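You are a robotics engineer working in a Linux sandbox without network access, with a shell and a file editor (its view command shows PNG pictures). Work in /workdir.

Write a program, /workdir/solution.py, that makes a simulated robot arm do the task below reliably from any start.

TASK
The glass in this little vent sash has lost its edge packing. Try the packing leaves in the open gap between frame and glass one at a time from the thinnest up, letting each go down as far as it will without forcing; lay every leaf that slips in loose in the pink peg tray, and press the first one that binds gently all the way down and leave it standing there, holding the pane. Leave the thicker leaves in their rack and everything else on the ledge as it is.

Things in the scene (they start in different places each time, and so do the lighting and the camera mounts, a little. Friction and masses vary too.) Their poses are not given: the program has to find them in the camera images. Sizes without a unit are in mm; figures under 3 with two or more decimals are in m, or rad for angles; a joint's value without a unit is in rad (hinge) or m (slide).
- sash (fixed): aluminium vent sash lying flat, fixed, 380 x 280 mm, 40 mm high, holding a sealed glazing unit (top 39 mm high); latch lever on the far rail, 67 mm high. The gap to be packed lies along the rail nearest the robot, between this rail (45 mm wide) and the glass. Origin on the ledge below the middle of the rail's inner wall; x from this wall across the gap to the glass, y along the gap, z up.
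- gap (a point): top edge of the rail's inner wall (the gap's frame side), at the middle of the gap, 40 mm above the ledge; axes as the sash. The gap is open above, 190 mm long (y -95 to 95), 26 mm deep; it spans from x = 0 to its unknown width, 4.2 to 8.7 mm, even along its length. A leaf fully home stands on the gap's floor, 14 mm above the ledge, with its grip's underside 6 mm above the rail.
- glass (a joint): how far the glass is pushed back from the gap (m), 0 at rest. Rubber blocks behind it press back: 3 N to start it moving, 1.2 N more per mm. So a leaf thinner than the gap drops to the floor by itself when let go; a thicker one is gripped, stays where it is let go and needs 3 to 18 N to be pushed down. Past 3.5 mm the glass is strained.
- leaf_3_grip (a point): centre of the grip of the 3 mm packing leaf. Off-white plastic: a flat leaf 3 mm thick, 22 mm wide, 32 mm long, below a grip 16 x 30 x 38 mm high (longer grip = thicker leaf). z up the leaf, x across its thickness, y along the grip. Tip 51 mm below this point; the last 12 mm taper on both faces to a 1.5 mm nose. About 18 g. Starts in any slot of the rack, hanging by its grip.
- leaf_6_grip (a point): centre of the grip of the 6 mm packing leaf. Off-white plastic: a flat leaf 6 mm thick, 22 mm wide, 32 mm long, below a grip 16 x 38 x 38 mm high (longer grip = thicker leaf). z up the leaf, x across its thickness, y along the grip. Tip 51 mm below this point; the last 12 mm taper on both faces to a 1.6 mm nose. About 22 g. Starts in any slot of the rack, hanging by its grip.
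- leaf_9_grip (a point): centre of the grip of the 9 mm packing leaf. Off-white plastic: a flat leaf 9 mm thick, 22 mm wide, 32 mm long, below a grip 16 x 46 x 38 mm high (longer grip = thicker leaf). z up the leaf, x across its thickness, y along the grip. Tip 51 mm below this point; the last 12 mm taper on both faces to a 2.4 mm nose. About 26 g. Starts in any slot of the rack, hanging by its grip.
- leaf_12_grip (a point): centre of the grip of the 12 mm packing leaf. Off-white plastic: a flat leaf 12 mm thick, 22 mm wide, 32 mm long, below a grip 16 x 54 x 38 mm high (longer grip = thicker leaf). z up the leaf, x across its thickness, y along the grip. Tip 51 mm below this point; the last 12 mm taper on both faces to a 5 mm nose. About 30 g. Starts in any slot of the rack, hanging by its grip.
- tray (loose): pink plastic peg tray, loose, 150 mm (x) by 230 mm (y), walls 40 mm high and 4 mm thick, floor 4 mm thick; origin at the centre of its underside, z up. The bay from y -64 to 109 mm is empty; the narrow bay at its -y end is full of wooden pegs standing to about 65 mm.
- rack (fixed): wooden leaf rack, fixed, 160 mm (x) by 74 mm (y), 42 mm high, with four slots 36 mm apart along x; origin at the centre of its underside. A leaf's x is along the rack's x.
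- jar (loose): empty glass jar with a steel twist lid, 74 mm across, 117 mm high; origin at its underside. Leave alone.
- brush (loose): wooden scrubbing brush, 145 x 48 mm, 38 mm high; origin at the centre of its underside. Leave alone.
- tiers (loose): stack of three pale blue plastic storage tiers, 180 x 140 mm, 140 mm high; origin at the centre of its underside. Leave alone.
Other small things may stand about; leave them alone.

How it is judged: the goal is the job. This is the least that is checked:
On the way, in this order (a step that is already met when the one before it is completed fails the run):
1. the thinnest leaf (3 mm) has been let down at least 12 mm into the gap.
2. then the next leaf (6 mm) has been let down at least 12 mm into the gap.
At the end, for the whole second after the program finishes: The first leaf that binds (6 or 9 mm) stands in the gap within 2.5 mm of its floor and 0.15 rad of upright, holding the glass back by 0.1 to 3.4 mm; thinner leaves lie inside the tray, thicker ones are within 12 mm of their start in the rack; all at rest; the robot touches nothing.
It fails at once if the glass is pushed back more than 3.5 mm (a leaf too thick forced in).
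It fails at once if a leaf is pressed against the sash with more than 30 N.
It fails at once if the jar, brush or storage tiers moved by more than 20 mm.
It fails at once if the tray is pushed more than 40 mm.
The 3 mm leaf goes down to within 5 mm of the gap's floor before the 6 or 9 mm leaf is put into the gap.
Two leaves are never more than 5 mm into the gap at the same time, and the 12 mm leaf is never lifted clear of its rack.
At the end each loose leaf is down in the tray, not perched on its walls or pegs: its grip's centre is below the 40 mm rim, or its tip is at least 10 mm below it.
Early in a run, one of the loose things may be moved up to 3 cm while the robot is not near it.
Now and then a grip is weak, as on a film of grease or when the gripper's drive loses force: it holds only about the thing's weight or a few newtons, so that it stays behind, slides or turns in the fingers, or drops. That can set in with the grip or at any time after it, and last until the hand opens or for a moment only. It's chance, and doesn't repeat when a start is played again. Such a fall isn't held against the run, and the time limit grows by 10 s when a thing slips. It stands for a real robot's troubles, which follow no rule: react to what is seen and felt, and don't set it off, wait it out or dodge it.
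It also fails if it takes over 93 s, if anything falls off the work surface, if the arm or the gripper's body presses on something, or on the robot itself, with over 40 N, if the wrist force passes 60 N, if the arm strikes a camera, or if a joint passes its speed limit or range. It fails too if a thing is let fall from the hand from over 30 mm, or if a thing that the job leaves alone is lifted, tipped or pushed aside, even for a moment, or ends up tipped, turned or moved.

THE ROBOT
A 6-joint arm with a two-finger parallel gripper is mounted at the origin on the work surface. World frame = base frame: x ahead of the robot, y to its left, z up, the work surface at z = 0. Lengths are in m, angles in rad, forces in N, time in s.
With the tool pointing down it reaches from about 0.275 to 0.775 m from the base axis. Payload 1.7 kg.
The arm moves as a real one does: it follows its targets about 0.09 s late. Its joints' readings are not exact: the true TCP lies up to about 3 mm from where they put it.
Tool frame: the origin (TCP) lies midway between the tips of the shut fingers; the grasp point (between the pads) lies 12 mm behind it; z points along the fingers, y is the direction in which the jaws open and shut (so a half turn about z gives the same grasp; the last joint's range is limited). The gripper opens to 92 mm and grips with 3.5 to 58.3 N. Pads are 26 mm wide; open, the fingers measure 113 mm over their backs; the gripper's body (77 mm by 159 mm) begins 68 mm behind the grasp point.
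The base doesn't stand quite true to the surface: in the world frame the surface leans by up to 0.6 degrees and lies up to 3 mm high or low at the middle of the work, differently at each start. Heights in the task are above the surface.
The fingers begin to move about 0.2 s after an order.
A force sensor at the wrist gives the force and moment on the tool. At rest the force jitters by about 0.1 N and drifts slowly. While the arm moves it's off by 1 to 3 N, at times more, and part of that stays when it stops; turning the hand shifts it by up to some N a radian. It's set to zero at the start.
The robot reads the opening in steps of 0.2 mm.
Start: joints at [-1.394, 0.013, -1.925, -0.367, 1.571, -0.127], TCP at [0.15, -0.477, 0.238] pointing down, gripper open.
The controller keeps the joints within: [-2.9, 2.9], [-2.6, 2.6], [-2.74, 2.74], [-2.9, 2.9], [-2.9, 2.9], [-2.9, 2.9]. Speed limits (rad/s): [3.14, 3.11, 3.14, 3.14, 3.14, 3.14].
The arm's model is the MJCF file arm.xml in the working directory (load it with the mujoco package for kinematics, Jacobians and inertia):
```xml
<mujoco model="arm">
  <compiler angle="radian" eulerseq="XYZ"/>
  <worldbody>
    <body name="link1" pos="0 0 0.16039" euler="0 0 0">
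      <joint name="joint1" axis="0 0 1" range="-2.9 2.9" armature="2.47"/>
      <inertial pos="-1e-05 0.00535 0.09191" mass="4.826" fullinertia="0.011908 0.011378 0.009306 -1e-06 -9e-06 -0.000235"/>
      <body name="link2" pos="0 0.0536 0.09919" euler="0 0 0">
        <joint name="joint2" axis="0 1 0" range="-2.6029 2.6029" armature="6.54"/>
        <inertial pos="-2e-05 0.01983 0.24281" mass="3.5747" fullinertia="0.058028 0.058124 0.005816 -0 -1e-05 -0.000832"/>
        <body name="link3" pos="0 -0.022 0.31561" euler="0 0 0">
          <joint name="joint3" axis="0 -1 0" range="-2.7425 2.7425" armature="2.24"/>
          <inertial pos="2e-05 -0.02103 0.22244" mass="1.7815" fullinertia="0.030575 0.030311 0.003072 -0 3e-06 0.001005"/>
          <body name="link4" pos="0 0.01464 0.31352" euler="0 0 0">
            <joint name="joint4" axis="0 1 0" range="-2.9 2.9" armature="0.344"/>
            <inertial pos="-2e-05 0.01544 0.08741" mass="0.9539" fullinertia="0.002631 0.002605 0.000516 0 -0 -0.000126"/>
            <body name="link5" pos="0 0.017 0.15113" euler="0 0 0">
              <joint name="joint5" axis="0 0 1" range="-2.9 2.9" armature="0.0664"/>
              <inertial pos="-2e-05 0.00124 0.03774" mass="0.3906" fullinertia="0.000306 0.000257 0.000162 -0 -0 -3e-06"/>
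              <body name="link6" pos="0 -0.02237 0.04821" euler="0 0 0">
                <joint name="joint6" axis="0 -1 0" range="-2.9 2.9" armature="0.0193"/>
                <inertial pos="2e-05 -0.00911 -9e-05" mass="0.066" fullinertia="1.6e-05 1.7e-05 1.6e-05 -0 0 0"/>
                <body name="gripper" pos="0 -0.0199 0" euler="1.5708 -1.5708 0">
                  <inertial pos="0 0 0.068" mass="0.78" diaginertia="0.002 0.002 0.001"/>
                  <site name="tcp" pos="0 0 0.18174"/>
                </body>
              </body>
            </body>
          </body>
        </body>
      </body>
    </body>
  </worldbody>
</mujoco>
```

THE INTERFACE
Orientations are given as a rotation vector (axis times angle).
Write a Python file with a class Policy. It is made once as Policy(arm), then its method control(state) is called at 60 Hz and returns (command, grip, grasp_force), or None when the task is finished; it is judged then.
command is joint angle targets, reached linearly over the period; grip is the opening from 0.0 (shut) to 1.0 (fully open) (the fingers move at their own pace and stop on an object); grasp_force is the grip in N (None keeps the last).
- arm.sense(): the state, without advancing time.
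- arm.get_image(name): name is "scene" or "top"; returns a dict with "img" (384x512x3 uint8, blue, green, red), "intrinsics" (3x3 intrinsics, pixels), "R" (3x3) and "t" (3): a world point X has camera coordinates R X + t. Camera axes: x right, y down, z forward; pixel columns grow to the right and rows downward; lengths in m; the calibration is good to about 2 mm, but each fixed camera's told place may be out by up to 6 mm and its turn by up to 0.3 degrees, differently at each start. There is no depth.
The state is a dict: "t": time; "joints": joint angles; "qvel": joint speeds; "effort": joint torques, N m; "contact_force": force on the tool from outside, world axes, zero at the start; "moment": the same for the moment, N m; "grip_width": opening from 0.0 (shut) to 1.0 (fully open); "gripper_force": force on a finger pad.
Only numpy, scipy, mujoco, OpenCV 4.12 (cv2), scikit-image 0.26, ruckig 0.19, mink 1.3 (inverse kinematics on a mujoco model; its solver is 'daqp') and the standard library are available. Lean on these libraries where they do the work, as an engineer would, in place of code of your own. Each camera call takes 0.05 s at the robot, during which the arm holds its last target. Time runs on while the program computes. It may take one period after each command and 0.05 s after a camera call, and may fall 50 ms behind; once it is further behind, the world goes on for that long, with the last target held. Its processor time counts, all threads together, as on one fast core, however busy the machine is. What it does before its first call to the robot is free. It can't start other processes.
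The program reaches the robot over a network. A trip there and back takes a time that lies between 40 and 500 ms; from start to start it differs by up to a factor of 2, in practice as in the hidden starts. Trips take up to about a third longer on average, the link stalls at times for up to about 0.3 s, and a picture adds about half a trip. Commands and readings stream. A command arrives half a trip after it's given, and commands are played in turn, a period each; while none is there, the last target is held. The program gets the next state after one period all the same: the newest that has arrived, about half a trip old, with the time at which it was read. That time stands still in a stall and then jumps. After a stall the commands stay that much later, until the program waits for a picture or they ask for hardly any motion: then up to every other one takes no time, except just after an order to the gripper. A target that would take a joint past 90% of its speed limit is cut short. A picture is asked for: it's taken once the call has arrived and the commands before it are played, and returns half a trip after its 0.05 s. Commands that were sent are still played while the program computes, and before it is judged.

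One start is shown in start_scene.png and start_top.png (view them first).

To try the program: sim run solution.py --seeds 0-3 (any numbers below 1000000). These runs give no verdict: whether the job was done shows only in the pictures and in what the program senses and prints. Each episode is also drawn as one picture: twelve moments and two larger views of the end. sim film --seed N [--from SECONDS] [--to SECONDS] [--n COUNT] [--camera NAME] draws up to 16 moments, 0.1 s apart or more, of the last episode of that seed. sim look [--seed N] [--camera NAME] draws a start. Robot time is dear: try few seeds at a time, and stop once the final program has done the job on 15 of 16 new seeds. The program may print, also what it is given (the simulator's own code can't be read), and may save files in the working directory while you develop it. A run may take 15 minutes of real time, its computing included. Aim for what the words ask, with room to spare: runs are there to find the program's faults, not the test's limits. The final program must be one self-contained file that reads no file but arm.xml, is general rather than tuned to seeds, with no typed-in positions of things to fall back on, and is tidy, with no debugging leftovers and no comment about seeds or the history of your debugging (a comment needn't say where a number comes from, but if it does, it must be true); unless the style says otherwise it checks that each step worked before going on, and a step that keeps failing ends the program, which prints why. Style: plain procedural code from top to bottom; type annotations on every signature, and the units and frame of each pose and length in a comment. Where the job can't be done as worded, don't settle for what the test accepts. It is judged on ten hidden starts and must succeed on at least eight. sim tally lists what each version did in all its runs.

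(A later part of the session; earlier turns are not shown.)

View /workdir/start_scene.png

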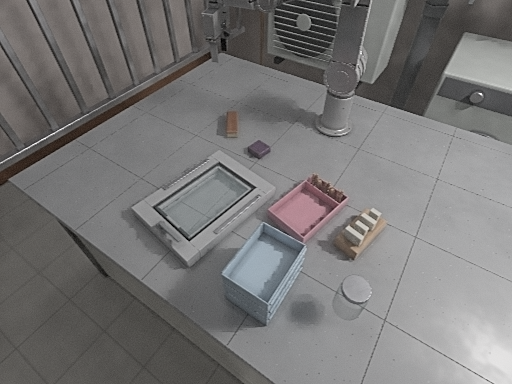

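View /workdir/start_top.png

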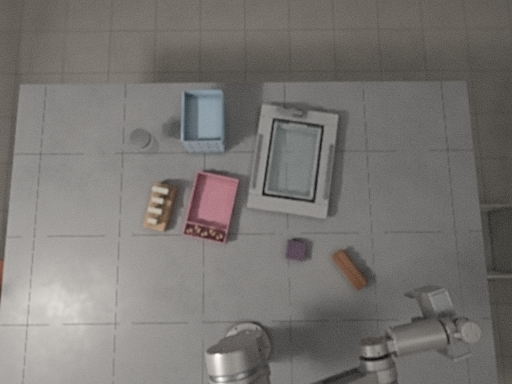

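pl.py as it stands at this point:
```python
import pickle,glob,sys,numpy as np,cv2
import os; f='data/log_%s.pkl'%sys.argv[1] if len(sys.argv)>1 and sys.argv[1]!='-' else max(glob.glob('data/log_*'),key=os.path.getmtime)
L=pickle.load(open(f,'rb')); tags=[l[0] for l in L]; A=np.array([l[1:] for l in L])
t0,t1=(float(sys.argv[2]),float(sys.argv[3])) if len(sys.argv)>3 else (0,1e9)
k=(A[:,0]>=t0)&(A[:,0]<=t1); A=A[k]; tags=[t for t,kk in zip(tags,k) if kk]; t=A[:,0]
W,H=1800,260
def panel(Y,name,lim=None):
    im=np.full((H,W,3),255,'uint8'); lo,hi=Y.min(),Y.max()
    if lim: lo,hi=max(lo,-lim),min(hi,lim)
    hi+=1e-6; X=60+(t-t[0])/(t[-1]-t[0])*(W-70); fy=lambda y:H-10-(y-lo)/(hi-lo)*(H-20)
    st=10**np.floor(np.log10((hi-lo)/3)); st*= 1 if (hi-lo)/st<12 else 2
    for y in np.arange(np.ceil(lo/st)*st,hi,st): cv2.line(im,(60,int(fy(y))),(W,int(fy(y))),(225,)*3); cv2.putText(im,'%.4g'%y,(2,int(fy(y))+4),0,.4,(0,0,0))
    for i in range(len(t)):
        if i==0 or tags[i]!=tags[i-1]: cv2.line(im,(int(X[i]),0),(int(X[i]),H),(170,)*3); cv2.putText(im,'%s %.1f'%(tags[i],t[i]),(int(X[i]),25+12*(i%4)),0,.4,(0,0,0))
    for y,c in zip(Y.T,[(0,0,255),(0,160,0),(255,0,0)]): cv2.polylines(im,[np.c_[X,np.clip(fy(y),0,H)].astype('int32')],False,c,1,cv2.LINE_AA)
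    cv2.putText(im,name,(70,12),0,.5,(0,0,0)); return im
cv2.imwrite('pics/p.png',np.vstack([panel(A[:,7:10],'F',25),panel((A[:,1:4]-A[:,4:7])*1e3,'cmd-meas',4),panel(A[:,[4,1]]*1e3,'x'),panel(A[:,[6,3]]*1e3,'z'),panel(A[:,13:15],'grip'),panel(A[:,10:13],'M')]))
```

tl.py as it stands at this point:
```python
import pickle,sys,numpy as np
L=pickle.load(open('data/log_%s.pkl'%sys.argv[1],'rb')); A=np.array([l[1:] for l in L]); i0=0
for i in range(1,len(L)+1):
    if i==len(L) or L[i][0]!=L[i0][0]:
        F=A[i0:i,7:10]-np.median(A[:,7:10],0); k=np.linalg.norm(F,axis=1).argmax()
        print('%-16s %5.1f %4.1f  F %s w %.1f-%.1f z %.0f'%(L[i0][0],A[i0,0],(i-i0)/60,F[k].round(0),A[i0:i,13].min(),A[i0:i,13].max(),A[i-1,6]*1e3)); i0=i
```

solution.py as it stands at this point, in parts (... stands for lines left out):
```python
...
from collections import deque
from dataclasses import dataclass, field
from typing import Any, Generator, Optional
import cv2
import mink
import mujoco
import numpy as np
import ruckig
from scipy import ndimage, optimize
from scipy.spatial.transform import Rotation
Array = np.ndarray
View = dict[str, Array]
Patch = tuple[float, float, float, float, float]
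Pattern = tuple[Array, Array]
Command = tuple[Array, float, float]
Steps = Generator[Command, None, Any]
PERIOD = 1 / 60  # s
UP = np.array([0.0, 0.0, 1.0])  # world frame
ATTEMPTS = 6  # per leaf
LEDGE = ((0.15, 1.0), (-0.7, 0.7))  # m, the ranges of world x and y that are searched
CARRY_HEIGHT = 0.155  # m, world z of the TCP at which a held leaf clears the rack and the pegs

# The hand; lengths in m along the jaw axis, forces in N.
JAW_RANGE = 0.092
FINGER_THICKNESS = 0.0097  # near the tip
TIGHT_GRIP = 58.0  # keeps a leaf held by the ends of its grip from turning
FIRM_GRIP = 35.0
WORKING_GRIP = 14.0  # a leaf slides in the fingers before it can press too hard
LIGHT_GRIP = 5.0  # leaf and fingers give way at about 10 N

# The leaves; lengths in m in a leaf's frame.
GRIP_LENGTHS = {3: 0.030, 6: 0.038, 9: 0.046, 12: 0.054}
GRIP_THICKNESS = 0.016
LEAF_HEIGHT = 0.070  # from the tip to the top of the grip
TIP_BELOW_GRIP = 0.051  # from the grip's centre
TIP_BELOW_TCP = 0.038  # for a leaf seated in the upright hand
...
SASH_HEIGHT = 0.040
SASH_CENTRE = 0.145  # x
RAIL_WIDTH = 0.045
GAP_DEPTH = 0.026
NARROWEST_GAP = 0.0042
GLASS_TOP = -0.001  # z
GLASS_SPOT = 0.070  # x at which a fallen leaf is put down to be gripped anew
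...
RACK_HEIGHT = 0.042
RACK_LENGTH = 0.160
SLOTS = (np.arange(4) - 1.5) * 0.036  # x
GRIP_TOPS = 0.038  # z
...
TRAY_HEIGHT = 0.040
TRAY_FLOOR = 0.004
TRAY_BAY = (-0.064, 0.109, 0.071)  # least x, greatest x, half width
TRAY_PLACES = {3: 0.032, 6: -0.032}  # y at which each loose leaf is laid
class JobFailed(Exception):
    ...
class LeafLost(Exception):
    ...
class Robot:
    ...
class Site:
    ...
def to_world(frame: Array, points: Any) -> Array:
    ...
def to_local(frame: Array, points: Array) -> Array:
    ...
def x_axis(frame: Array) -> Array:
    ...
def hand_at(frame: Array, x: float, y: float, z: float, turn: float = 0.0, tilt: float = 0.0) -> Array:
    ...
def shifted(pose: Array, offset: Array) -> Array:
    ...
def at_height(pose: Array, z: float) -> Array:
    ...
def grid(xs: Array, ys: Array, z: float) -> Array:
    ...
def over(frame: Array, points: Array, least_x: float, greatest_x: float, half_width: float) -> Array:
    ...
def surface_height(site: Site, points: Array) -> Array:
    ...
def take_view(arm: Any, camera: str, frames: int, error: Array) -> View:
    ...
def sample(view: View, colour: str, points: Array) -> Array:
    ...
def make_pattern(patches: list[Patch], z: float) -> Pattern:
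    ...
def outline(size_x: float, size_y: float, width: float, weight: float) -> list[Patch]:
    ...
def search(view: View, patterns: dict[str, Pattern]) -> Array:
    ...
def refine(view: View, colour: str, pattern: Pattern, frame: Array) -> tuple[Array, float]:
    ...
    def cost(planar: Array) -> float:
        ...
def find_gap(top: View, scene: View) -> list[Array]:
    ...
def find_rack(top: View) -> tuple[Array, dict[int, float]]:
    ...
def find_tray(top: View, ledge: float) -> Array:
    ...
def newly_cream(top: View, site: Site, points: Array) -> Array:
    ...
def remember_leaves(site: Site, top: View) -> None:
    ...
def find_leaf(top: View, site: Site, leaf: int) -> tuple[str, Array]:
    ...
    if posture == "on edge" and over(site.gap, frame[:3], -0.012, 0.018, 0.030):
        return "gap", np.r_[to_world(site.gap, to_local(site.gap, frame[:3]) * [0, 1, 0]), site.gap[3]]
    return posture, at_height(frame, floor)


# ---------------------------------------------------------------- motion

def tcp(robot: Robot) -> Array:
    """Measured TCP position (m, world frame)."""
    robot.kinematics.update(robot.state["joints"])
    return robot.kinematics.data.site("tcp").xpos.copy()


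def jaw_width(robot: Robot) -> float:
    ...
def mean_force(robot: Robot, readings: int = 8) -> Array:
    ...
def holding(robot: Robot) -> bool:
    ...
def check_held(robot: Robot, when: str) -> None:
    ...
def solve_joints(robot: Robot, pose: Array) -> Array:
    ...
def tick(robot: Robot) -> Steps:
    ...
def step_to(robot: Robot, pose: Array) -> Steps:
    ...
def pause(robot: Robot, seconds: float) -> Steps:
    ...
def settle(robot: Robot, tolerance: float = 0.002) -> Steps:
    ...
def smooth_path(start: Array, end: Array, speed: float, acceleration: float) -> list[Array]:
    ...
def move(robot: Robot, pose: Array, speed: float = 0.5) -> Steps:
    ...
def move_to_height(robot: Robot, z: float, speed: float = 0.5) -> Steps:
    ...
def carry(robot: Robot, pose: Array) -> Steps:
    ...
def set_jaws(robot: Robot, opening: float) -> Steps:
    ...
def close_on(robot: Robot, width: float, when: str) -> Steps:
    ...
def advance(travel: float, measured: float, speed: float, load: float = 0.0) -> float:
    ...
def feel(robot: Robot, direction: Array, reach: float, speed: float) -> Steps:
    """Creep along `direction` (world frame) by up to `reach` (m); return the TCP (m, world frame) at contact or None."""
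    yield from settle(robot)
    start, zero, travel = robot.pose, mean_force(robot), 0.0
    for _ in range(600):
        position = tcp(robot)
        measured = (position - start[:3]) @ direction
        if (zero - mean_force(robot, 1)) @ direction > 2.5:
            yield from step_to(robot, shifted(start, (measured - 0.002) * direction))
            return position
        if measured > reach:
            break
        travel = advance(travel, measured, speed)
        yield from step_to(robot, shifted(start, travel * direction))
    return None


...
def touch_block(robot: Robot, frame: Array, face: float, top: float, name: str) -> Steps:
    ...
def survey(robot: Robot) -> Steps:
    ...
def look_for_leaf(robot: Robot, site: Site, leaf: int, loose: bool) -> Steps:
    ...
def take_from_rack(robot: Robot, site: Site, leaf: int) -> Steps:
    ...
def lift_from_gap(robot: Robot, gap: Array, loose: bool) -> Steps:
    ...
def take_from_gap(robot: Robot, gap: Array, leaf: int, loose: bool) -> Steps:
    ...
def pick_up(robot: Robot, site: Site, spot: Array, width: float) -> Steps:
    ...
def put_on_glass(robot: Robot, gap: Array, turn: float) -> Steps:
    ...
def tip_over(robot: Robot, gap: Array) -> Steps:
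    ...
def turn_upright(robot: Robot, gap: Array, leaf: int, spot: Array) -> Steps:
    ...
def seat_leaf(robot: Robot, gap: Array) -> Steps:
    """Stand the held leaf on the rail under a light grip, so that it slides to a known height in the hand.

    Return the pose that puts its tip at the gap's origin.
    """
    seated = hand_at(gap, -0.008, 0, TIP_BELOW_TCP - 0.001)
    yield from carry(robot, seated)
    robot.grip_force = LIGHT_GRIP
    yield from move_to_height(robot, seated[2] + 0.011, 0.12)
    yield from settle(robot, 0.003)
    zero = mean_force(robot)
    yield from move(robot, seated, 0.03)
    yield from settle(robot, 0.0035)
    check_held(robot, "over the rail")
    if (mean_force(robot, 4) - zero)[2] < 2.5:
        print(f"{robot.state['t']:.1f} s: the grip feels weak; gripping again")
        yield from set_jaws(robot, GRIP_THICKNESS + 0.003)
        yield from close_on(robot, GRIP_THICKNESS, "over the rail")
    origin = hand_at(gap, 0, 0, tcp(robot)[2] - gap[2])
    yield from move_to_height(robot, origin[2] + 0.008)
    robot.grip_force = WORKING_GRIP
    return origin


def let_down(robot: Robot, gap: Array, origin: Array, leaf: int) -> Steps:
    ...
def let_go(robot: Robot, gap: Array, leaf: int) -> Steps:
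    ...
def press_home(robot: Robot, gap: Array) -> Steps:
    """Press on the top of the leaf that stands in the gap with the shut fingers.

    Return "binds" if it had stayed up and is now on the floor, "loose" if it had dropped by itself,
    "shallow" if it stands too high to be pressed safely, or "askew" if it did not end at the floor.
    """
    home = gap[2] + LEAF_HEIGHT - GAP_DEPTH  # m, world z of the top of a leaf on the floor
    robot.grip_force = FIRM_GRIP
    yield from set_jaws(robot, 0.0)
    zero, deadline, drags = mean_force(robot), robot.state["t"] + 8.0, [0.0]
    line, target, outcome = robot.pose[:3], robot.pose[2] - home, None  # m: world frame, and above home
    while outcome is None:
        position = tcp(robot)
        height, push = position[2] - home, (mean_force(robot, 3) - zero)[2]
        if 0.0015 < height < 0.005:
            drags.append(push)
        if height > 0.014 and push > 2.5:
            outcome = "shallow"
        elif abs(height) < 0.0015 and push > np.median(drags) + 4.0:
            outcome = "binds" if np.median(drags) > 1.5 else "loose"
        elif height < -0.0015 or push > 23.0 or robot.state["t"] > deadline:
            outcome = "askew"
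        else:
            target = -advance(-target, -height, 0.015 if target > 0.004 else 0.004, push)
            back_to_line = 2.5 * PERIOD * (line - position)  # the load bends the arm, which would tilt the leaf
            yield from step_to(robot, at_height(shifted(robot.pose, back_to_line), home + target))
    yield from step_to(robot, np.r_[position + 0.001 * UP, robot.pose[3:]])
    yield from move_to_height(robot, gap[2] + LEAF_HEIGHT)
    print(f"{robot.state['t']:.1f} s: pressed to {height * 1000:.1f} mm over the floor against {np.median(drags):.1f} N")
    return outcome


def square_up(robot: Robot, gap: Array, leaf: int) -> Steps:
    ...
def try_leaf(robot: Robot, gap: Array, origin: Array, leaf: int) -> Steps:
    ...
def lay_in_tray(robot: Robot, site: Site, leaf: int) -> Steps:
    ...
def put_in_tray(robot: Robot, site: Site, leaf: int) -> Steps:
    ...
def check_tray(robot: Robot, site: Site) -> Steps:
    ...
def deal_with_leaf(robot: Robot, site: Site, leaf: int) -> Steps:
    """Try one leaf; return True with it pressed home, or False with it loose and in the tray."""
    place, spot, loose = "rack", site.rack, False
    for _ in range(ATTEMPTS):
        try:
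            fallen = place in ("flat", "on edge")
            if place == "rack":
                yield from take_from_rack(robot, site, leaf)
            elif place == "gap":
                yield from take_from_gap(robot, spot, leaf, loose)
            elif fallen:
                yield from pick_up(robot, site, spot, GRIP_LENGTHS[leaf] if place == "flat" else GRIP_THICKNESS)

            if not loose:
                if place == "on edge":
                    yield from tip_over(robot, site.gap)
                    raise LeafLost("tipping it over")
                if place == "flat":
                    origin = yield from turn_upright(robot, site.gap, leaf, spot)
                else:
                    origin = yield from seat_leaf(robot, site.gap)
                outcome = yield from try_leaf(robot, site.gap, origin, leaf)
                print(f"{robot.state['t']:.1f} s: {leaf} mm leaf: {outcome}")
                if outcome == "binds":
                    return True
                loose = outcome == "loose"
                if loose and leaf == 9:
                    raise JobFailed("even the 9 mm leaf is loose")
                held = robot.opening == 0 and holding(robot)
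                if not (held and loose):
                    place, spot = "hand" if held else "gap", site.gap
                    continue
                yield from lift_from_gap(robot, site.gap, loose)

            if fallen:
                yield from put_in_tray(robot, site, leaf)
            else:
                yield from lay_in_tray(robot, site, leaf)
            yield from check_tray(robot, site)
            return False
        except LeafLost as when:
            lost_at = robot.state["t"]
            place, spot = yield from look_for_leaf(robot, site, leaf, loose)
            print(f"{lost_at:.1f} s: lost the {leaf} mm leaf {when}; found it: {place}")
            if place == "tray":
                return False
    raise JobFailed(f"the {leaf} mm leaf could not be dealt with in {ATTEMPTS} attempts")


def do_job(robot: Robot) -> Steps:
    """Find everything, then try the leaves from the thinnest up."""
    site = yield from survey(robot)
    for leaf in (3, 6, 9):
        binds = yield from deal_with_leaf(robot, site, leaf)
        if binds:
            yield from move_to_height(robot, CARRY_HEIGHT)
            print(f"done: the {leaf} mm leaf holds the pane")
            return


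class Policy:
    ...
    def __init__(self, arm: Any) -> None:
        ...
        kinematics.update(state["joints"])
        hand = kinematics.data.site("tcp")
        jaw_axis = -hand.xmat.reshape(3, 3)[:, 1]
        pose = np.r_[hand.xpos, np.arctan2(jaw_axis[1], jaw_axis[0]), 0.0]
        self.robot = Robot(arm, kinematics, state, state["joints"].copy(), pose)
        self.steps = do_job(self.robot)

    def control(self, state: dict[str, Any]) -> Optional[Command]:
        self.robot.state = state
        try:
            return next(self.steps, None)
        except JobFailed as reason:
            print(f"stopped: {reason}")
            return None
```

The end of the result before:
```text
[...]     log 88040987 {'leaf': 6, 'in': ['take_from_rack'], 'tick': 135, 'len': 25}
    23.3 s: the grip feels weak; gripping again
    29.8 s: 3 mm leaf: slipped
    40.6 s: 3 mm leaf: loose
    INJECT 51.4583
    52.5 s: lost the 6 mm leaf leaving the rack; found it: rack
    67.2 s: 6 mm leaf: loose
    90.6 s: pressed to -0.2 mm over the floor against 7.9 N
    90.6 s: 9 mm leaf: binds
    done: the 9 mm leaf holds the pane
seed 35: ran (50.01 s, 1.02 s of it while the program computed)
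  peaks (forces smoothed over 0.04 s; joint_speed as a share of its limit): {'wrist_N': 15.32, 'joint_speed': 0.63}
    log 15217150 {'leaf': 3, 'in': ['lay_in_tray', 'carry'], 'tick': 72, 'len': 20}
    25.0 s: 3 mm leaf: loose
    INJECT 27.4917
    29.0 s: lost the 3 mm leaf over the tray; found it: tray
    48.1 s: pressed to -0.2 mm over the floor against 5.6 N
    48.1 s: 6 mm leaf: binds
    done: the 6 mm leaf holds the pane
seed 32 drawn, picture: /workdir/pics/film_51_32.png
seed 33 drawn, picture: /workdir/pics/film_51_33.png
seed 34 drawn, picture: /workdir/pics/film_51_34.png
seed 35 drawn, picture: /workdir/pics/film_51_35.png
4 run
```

```bash
cd /workdir; python3 pl.py 88040987 17 42; python3 tl.py 88040987 | head -24
```

View /workdir/pics/p.png

```text
touch_b/move       0.0  1.9  F [-4. -1.  1.] w 27.9-92.1 z 30
survey/touch_b     3.1  1.4  F [-11.   2.  10.] w 19.4-27.9 z 26
touch_b/move       4.5  0.9  F [ 0.  0. -2.] w 0.4-8.5 z 51
feel/settle        5.5  0.3  F [2. 0. 1.] w 0.4-0.4 z 51
touch_b/feel       5.8  2.7  F [-2.  1.  4.] w 0.4-0.4 z 39
touch_b/move       8.5  2.8  F [-10.   5.  15.] w 0.4-27.9 z 29
survey/touch_b    11.3  1.3  F [-10.  -4.  10.] w 20.3-27.9 z 27
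touch_b/move      12.6  0.8  F [-10.  -4.   9.] w 0.4-20.3 z 53
feel/settle       13.4  0.1  F [1. 0. 0.] w 0.4-0.4 z 52
touch_b/feel      13.6  2.4  F [-1. -1.  3.] w 0.4-0.4 z 42
touch_b/move      16.0  0.6  F [-17. -11.  23.] w 0.4-0.4 z 74
take_fr/move      16.6  0.8  F [ 1. -0.  3.] w 0.4-25.1 z 103
take_fr/set_jaw   17.4  0.2  F [ 1.  0. -1.] w 25.1-25.1 z 102
take_fr/settle    17.6  0.4  F [0. 0. 0.] w 25.1-25.1 z 101
take_fr/move      17.9  0.7  F [1. 0. 2.] w 25.1-25.1 z 55
close_o/set_jaw   18.6  0.4  F [1. 0. 0.] w 15.9-25.1 z 49
take_fr/move      19.1  0.9  F [ 1. -2. -2.] w 15.9-15.9 z 152
take_fr/settle    20.0  0.1  F [ 0. -1.  1.] w 15.9-15.9 z 158
carry/move        20.2  1.6  F [ 0.  4. -2.] w 15.9-15.9 z 155
seat_le/move      21.7  0.8  F [ 0. -1. -1.] w 15.9-15.9 z 92
seat_le/settle    22.5  0.1  F [ 0. -1. -1.] w 15.9-15.9 z 85
seat_le/move      22.7  0.5  F [ 0. -0. -1.] w 15.9-15.9 z 79
seat_le/settle    23.2  0.1  F [1. 0. 0.] w 15.9-15.9 z 75
seat_le/set_jaw   23.3  0.4  F [1. 0. 0.] w 15.9-18.8 z 75
```

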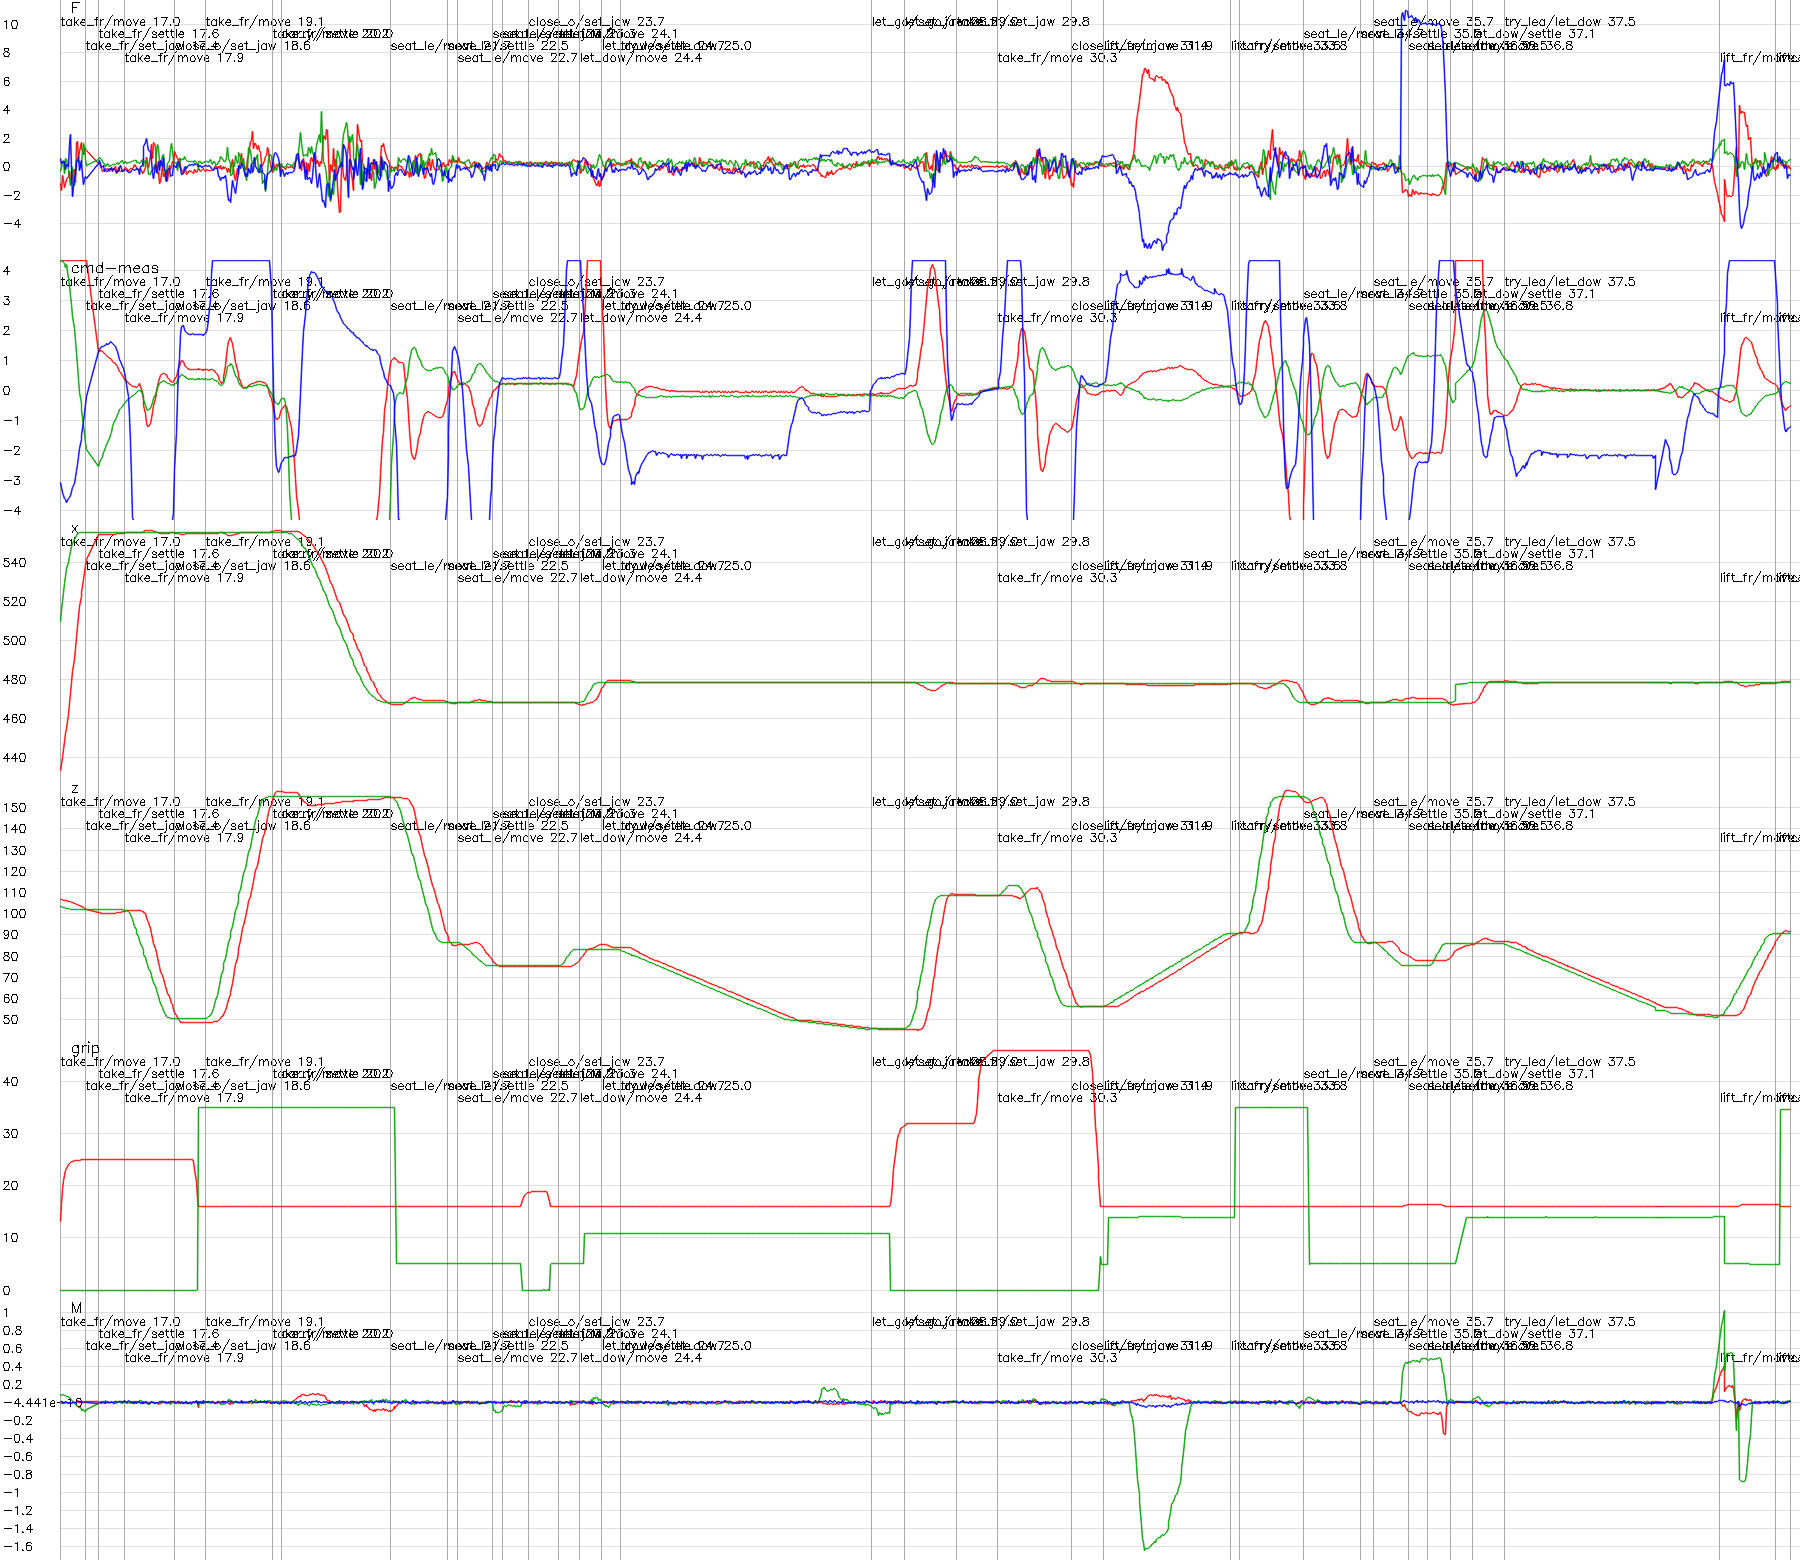

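```bash
cd /workdir; python3 - <<'E'
s=open('solution.py').read()
def R(a,b,n=1):
    global s
    assert s.count(a)==n,(a,s.count(a))
    s=s.replace(a,b)
i=s.index("    yield from move(robot, seated, 0.03)"); j=s.index("    origin = hand_at(gap, 0, 0, tcp(robot)[2] - gap[2])")
s=s[:i]+'''    for lower in (0.0, 0.0025):  # m
        yield from move_to_height(robot, seated[2] - lower, 0.03)
        yield from pause(robot, 0.1)
        yield from settle(robot, 0.0035)
        check_held(robot, "over the rail")
        if (mean_force(robot, 4) - zero)[2] > 2.5:
            break
        print(f"{robot.state['t']:.1f} s: the grip feels weak; gripping again")
        yield from set_jaws(robot, GRIP_THICKNESS + 0.009)
        yield from close_on(robot, GRIP_THICKNESS, "over the rail")
'''+s[j:]
R("0.0097  # near the tip","0.0097  # effective, near the tip")
R('''"""Creep along `direction` (world frame) by up to `reach` (m); return the TCP (m, world frame) at contact or None."""''','''"""Creep along `direction` (world frame) at `speed` (m/s) by up to `reach` (m).

    Return the TCP (m, world frame) at contact, having backed off, or None if nothing was met.
    """''')
R('''    print(f"{robot.state['t']:.1f} s: pressed to {height * 1000:.1f} mm over the floor against {np.median(drags):.1f} N")''','''    report(robot, f"pressed to {height * 1000:.1f} mm over the floor against {np.median(drags):.1f} N")''')
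R('''print(f"{robot.state['t']:.1f} s: the grip feels weak; gripping again")''','''report(robot, "the grip feels weak; gripping again")''')
R('''print(f"{robot.state['t']:.1f} s: {leaf} mm leaf: {outcome}")''','''report(robot, f"{leaf} mm leaf: {outcome}")''')
R('''            lost_at = robot.state["t"]
''','')
R('''print(f"{lost_at:.1f} s: lost the {leaf} mm leaf {when}; found it: {place}")''','''report(robot, f"lost the {leaf} mm leaf {when}; found it: {place}")''')
R('''print(f"done: the {leaf} mm leaf holds the pane")''','''report(robot, f"done: the {leaf} mm leaf holds the pane")''')
R('''print(f"stopped: {reason}")''','''report(self.robot, f"stopped: {reason}")''')
R('''def tcp(robot''','''def report(robot: Robot, message: str) -> None:
    """Print a message with the robot's time."""
    print(f"{robot.state['t']:.1f} s: {message}")


def tcp(robot''')
R("Optional[Command]:\n",'Optional[Command]:\n        """The next joint targets (rad), opening (0 to 1) and grip force (N), or None at the end."""\n')
open('solution.py','w').write(s)
E
awk 'length>120{print FILENAME": "FNR}' solution.py; sed -n '/^def turn_upright/,$p' solution.py; sim run solution.py --seeds 100-103 | grep -v printed:
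```

```text
solution.py: 839
def turn_upright(robot: Robot, gap: Array, leaf: int, spot: Array) -> Steps:
    """Turn a leaf picked up flat at `spot` upright; return the pose that puts its tip at the gap's origin.

    It is put down on the glass and gripped again with the hand leaning 45 degrees one way;
    leaning 45 degrees the other way then stands it up. Its tip is found by touching the rail.
    """
    lean, across, turn = np.pi / 4, x_axis(gap), np.pi / 2
    grip_to_the_left = np.sin(spot[3] - robot.pose[3]) > 0
    yield from put_on_glass(robot, gap, np.pi if grip_to_the_left else 0.0)
    yield from move_to_height(robot, gap[2] + 0.035)
    yield from move(robot, hand_at(gap, GLASS_SPOT, 0, 0.035, np.pi, lean))
    robot.grip_force = TIGHT_GRIP
    above_middle = 0.004  # m, of the TCP over the lying leaf's middle plane
    yield from move_to_height(robot, gap[2] + GLASS_TOP + GRIP_THICKNESS / 2 + above_middle, 0.05)
    yield from close_on(robot, GRIP_LENGTHS[leaf], "gripping it on the glass")
    yield from move_to_height(robot, gap[2] + TIP_BELOW_GRIP + 0.020)

    origin = hand_at(gap, above_middle, 0, TIP_BELOW_GRIP, turn, -lean)
    yield from move(robot, shifted(origin, -0.030 * across + 0.020 * UP), 0.4)
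    yield from move_to_height(robot, origin[2] + 0.009)
    check_held(robot, "turning it upright")
    on_rail = yield from feel(robot, -UP, 0.018, 0.005)
    if on_rail is not None:
        origin = at_height(origin, on_rail[2])
        face = -RAIL_WIDTH - leaf / 2000  # m, gap x of the leaf when it lies against the rail's outer face
        yield from move_to_height(robot, origin[2] + 0.008)
        yield from move(robot, shifted(origin, (face - 0.006) * across + 0.008 * UP))
        yield from move_to_height(robot, origin[2] - 0.018, 0.06)
        at_face = yield from feel(robot, across, 0.012, 0.005)
        if at_face is not None:
            yield from move(robot, shifted(robot.pose, -0.003 * across))
            yield from move_to_height(robot, origin[2] + 0.008)
            return shifted(origin, ((at_face - origin[:3]) @ across - face) * across)
    yield from move_to_height(robot, origin[2] + 0.010)
    yield from move(robot, hand_at(gap, GLASS_SPOT, 0, TIP_BELOW_GRIP + 0.010, turn, -lean))
    yield from move_to_height(robot, gap[2] + 0.025, 0.05)
    yield from set_jaws(robot, JAW_RANGE)
    raise LeafLost("feeling for the rail with it")


# ---------------------------------------------------------------- trying a leaf

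def seat_leaf(robot: Robot, gap: Array) -> Steps:
    """Stand the held leaf on the rail under a light grip, so that it slides to a known height in the hand.

    Return the pose that puts its tip at the gap's origin.
    """
    seated = hand_at(gap, -0.008, 0, TIP_BELOW_TCP - 0.001)
    yield from carry(robot, seated)
    robot.grip_force = LIGHT_GRIP
    yield from move_to_height(robot, seated[2] + 0.011, 0.12)
    yield from settle(robot, 0.003)
    zero = mean_force(robot)
    for lower in (0.0, 0.0025):  # m
        yield from move_to_height(robot, seated[2] - lower, 0.03)
        yield from pause(robot, 0.1)
        yield from settle(robot, 0.0035)
        check_held(robot, "over the rail")
        if (mean_force(robot, 4) - zero)[2] > 2.5:
            break
        report(robot, "the grip feels weak; gripping again")
        yield from set_jaws(robot, GRIP_THICKNESS + 0.009)
        yield from close_on(robot, GRIP_THICKNESS, "over the rail")
    origin = hand_at(gap, 0, 0, tcp(robot)[2] - gap[2])
    yield from move_to_height(robot, origin[2] + 0.008)
    robot.grip_force = WORKING_GRIP
    return origin


def let_down(robot: Robot, gap: Array, origin: Array, leaf: int) -> Steps:
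    """Lower the held leaf into the gap, yielding sideways; `origin` is the pose with its tip at the gap's origin.

    Return "loose" if it met the floor without drag, "drags" if it is well in and rubs,
    "missed" if it did not enter, or "slipped" if it slid up in the fingers.
    """
    across = x_axis(gap)
    entry = max(NARROWEST_GAP, (leaf - 3) / 1000) / 2  # m, gap x: middle of the narrowest gap it can be tried in
    inside = max(entry, leaf / 2000 + 0.0001)  # m, gap x: just clear of the rail
    depth, give = -0.008, 0.0  # m, gap frame: commanded depth of the tip, and its yield in x
    yield from move(robot, shifted(origin, entry * across - depth * UP))
    yield from settle(robot)
    zero, deadline, test_depth = mean_force(robot), robot.state["t"] + 6.0, 0.015
    while True:
        check_held(robot, "over the gap")
        measured = origin[2] - tcp(robot)[2]
        force = mean_force(robot, 3) - zero
        rubbing = (mean_force(robot) - zero)[2] > 1.5
        if rubbing:
            test_depth = min(test_depth, measured + 0.008)
        if measured < 0.002 and force[2] > 6.0:
            outcome = "missed"
        elif measured > GAP_DEPTH + 0.003:
            outcome = "slipped"
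        elif measured > GAP_DEPTH - 0.0025 and force[2] > 4.0:
            outcome = "loose"
        elif rubbing and test_depth < measured < GAP_DEPTH - 0.0025 or force[2] > 18.0 or robot.state["t"] > deadline:
            outcome = "drags"
        else:
            sideways = force @ across
            give = np.clip(give + 0.0002 * PERIOD * (sideways - np.clip(sideways, -0.5, 0.5)), -0.0015, 0.0015)
            depth = advance(depth, measured, 0.014 if depth < GAP_DEPTH - 0.001 else 0.004, force[2])
            x = np.interp(depth, [0.003, 0.011], [entry, inside]) + give
            yield from step_to(robot, shifted(origin, x * across - depth * UP))
            continue
        if force[2] > 10.0 or outcome != "drags":
            yield from step_to(robot, at_height(robot.pose, tcp(robot)[2]))
        return outcome


def let_go(robot: Robot, gap: Array, leaf: int) -> Steps:
    """Release the leaf in the gap and bring the hand upright above it."""
    yield from set_jaws(robot, jaw_width(robot) + 0.016)
    yield from move_to_height(robot, gap[2] + LEAF_HEIGHT + abs(robot.pose[4]) * 0.02)
    yield from move(robot, hand_at(gap, leaf / 2000, 0, LEAF_HEIGHT))


def press_home(robot: Robot, gap: Array) -> Steps:
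    """Press on the top of the leaf that stands in the gap with the shut fingers.

    Return "binds" if it had stayed up and is now on the floor, "loose" if it had dropped by itself,
    "shallow" if it stands too high to be pressed safely, or "askew" if it did not end at the floor.
    """
    home = gap[2] + LEAF_HEIGHT - GAP_DEPTH  # m, world z of the top of a leaf on the floor
    robot.grip_force = FIRM_GRIP
    yield from set_jaws(robot, 0.0)
    zero, deadline, drags = mean_force(robot), robot.state["t"] + 8.0, [0.0]
    line, target, outcome = robot.pose[:3], robot.pose[2] - home, None  # m: world frame, and above home
    while outcome is None:
        position = tcp(robot)
        height, push = position[2] - home, (mean_force(robot, 3) - zero)[2]
        if 0.0015 < height < 0.005:
            drags.append(push)
        if height > 0.014 and push > 2.5:
            outcome = "shallow"
        elif abs(height) < 0.0015 and push > np.median(drags) + 4.0:
            outcome = "binds" if np.median(drags) > 1.5 else "loose"
        elif height < -0.0015 or push > 23.0 or robot.state["t"] > deadline:
            outcome = "askew"
        else:
            target = -advance(-target, -height, 0.015 if target > 0.004 else 0.004, push)
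            back_to_line = 2.5 * PERIOD * (line - position)  # the load bends the arm, which would tilt the leaf
            yield from step_to(robot, at_height(shifted(robot.pose, back_to_line), home + target))
    yield from step_to(robot, np.r_[position + 0.001 * UP, robot.pose[3:]])
    yield from move_to_height(robot, gap[2] + LEAF_HEIGHT)
    report(robot, f"pressed to {height * 1000:.1f} mm over the floor against {np.median(drags):.1f} N")
    return outcome


def square_up(robot: Robot, gap: Array, leaf: int) -> Steps:
    """Straighten a leaf that leans along the gap by closing the jaws on the ends of its grip."""
    robot.opening, robot.grip_force = JAW_RANGE, FIRM_GRIP
    yield from move(robot, hand_at(gap, leaf / 2000, 0, LEAF_HEIGHT, np.pi / 2))
    yield from move_to_height(robot, gap[2] + 0.020, 0.1)
    yield from close_on(robot, GRIP_LENGTHS[leaf], "straightening it")
    yield from let_go(robot, gap, leaf)


def try_leaf(robot: Robot, gap: Array, origin: Array, leaf: int) -> Steps:
    """Try the held leaf in the gap; return "binds" with it home, "loose", or what went wrong."""
    outcome = yield from let_down(robot, gap, origin, leaf)
    leaning = abs(robot.pose[4]) > 0.1
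    if outcome == "missed" and not leaning:
        return outcome
    if outcome != "loose" or leaning:
        yield from let_go(robot, gap, leaf)
    if outcome == "drags":
        outcome = yield from press_home(robot, gap)
    if outcome == "askew":
        yield from square_up(robot, gap, leaf)
        outcome = yield from press_home(robot, gap)
        outcome = "unclear" if outcome == "loose" else outcome  # the first press may have pushed it down
    return outcome


# ---------------------------------------------------------------- the tray

def lay_in_tray(robot: Robot, site: Site, leaf: int) -> Steps:
    """Stand the upright leaf in the tray and let it down along the opening finger."""
    site.tray = tray = find_tray(take_view(robot.arm, "top", 1, site.camera_error), site.tray[2])
    x, y = -0.030, TRAY_PLACES[leaf]  # m, tray frame: where its tip goes
    yield from carry(robot, hand_at(tray, x, y, 0))
    robot.grip_force = LIGHT_GRIP
    yield from move(robot, hand_at(tray, x, y, TRAY_FLOOR + TIP_BELOW_TCP + 0.008), 0.15)
    check_held(robot, "over the tray")
    yield from move(robot, hand_at(tray, x, y, TRAY_FLOOR + TIP_BELOW_TCP - 0.002), 0.03)
    yield from set_jaws(robot, GRIP_THICKNESS + 0.010)
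    yield from move(robot, shifted(robot.pose, 0.010 * x_axis(tray)))
    leaning = np.r_[robot.pose[:3], robot.opening]  # m: TCP in the world frame, and opening
    lying = np.r_[to_world(tray, [x + 0.035, y, TRAY_FLOOR + 0.020]), 0.088]
    for point in smooth_path(leaning, lying, 0.08, 0.4):
        robot.opening = point[3]
        yield from step_to(robot, np.r_[point[:3], robot.pose[3:]])
    yield from pause(robot, 0.2)


def put_in_tray(robot: Robot, site: Site, leaf: int) -> Steps:
    """Set a picked-up leaf down in the tray as it lay."""
    width = jaw_width(robot)
    yield from carry(robot, hand_at(site.tray, 0.022, TRAY_PLACES[leaf], 0, np.pi / 2))
    robot.grip_force = LIGHT_GRIP
    yield from move_to_height(robot, site.tray[2] + TRAY_FLOOR + 0.018, 0.15)
    yield from feel(robot, -UP, 0.014, 0.010)
    yield from set_jaws(robot, width + 0.008)


def check_tray(robot: Robot, site: Site) -> Steps:
    """Go just past the rack, out of the tray's picture, and raise LeafLost unless one more leaf is seen in the tray's bay."""
    yield from move_to_height(robot, site.rack[2] + GRIP_TOPS + 0.035)
    robot.opening = GRIP_THICKNESS + 0.009
    yield from move(robot, hand_at(site.rack, 0, 0.080, GRIP_TOPS + 0.035))
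    top = take_view(robot.arm, "top", 1, site.camera_error)
    least, greatest, half = TRAY_BAY
    bay = to_world(site.tray, grid(np.arange(least + 0.010, greatest, 0.002), np.arange(-half, half, 0.002), 0.02))
    if newly_cream(top, site, bay).sum() < 30:
        raise LeafLost("looking into the tray")
    remember_leaves(site, top)


# ---------------------------------------------------------------- the job

def deal_with_leaf(robot: Robot, site: Site, leaf: int) -> Steps:
    """Try one leaf; return True with it pressed home, or False with it loose and in the tray."""
    place, spot, loose = "rack", site.rack, False
    for _ in range(ATTEMPTS):
        try:
            fallen = place in ("flat", "on edge")
            if place == "rack":
                yield from take_from_rack(robot, site, leaf)
            elif place == "gap":
                yield from take_from_gap(robot, spot, leaf, loose)
            elif fallen:
                yield from pick_up(robot, site, spot, GRIP_LENGTHS[leaf] if place == "flat" else GRIP_THICKNESS)

            if not loose:
                if place == "on edge":
                    yield from tip_over(robot, site.gap)
                    raise LeafLost("tipping it over")
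                if place == "flat":
                    origin = yield from turn_upright(robot, site.gap, leaf, spot)
                else:
                    origin = yield from seat_leaf(robot, site.gap)
                outcome = yield from try_leaf(robot, site.gap, origin, leaf)
                report(robot, f"{leaf} mm leaf: {outcome}")
                if outcome == "binds":
                    return True
                loose = outcome == "loose"
                if loose and leaf == 9:
                    raise JobFailed("even the 9 mm leaf is loose")
                held = robot.opening == 0 and holding(robot)
                if not (held and loose):
                    place, spot = "hand" if held else "gap", site.gap
                    continue
                yield from lift_from_gap(robot, site.gap, loose)

            if fallen:
                yield from put_in_tray(robot, site, leaf)
            else:
                yield from lay_in_tray(robot, site, leaf)
            yield from check_tray(robot, site)
            return False
        except LeafLost as when:
            place, spot = yield from look_for_leaf(robot, site, leaf, loose)
            report(robot, f"lost the {leaf} mm leaf {when}; found it: {place}")
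            if place == "tray":
                return False
    raise JobFailed(f"the {leaf} mm leaf could not be dealt with in {ATTEMPTS} attempts")


def do_job(robot: Robot) -> Steps:
    """Find everything, then try the leaves from the thinnest up."""
    site = yield from survey(robot)
    for leaf in (3, 6, 9):
        binds = yield from deal_with_leaf(robot, site, leaf)
        if binds:
            yield from move_to_height(robot, CARRY_HEIGHT)
            report(robot, f"done: the {leaf} mm leaf holds the pane")
            return


class Policy:
    """Plays the job, one command per call."""

    def __init__(self, arm: Any) -> None:
        cv2.setNumThreads(1)
        kinematics = mink.Configuration(mujoco.MjModel.from_xml_path("arm.xml"))
        state = arm.sense()
        kinematics.update(state["joints"])
        hand = kinematics.data.site("tcp")
        jaw_axis = -hand.xmat.reshape(3, 3)[:, 1]
        pose = np.r_[hand.xpos, np.arctan2(jaw_axis[1], jaw_axis[0]), 0.0]
        self.robot = Robot(arm, kinematics, state, state["joints"].copy(), pose)
        self.steps = do_job(self.robot)

    def control(self, state: dict[str, Any]) -> Optional[Command]:
        """The next joint targets (rad), opening (0 to 1) and grip force (N), or None at the end."""
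        self.robot.state = state
        try:
            return next(self.steps, None)
        except JobFailed as reason:
            report(self.robot, f"stopped: {reason}")
            return None
seed 100: ran (70.33 s, 1.04 s of it while the program computed)
  peaks (forces smoothed over 0.04 s; joint_speed as a share of its limit): {'wrist_N': 20.57, 'joint_speed': 0.74}
    25.4 s: 3 mm leaf: loose
    44.5 s: 6 mm leaf: loose
    59.4 s: the grip feels weak; gripping again
    68.5 s: pressed to -0.2 mm over the floor against 4.0 N
    68.5 s: 9 mm leaf: binds
    69.0 s: done: the 9 mm leaf holds the pane
seed 101: ran (51.75 s, 0.92 s of it while the program computed)
  peaks (forces smoothed over 0.04 s; joint_speed as a share of its limit): {'wrist_N': 14.05, 'joint_speed': 0.6}
    27.1 s: 3 mm leaf: loose
    49.9 s: pressed to 0.1 mm over the floor against 4.2 N
    49.9 s: 6 mm leaf: binds
    50.4 s: done: the 6 mm leaf holds the pane
seed 102: ran (68.78 s, 0.88 s of it while the program computed)
  peaks (forces smoothed over 0.04 s; joint_speed as a share of its limit): {'wrist_N': 16.36, 'joint_speed': 0.66}
    25.8 s: 3 mm leaf: loose
    44.2 s: 6 mm leaf: loose
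    66.9 s: pressed to -0.0 mm over the floor against 5.6 N
    66.9 s: 9 mm leaf: binds
    67.4 s: done: the 9 mm leaf holds the pane
seed 103: ran (91.0 s, 1.49 s of it while the program computed)
  peaks (forces smoothed over 0.04 s; joint_speed as a share of its limit): {'wrist_N': 24.76, 'joint_speed': 0.56}
    29.2 s: 3 mm leaf: slipped
    44.4 s: pressed to -0.2 mm over the floor against 0.2 N
    44.4 s: 3 mm leaf: loose
    66.1 s: 6 mm leaf: loose
    89.1 s: pressed to 0.1 mm over the floor against 3.6 N
    89.1 s: 9 mm leaf: binds
    89.6 s: done: the 9 mm leaf holds the pane
seed 100 drawn, picture: /workdir/pics/film_55_100.png
seed 101 drawn, picture: /workdir/pics/film_55_101.png
seed 102 drawn, picture: /workdir/pics/film_55_102.png
seed 103 drawn, picture: /workdir/pics/film_55_103.png
4 run
```

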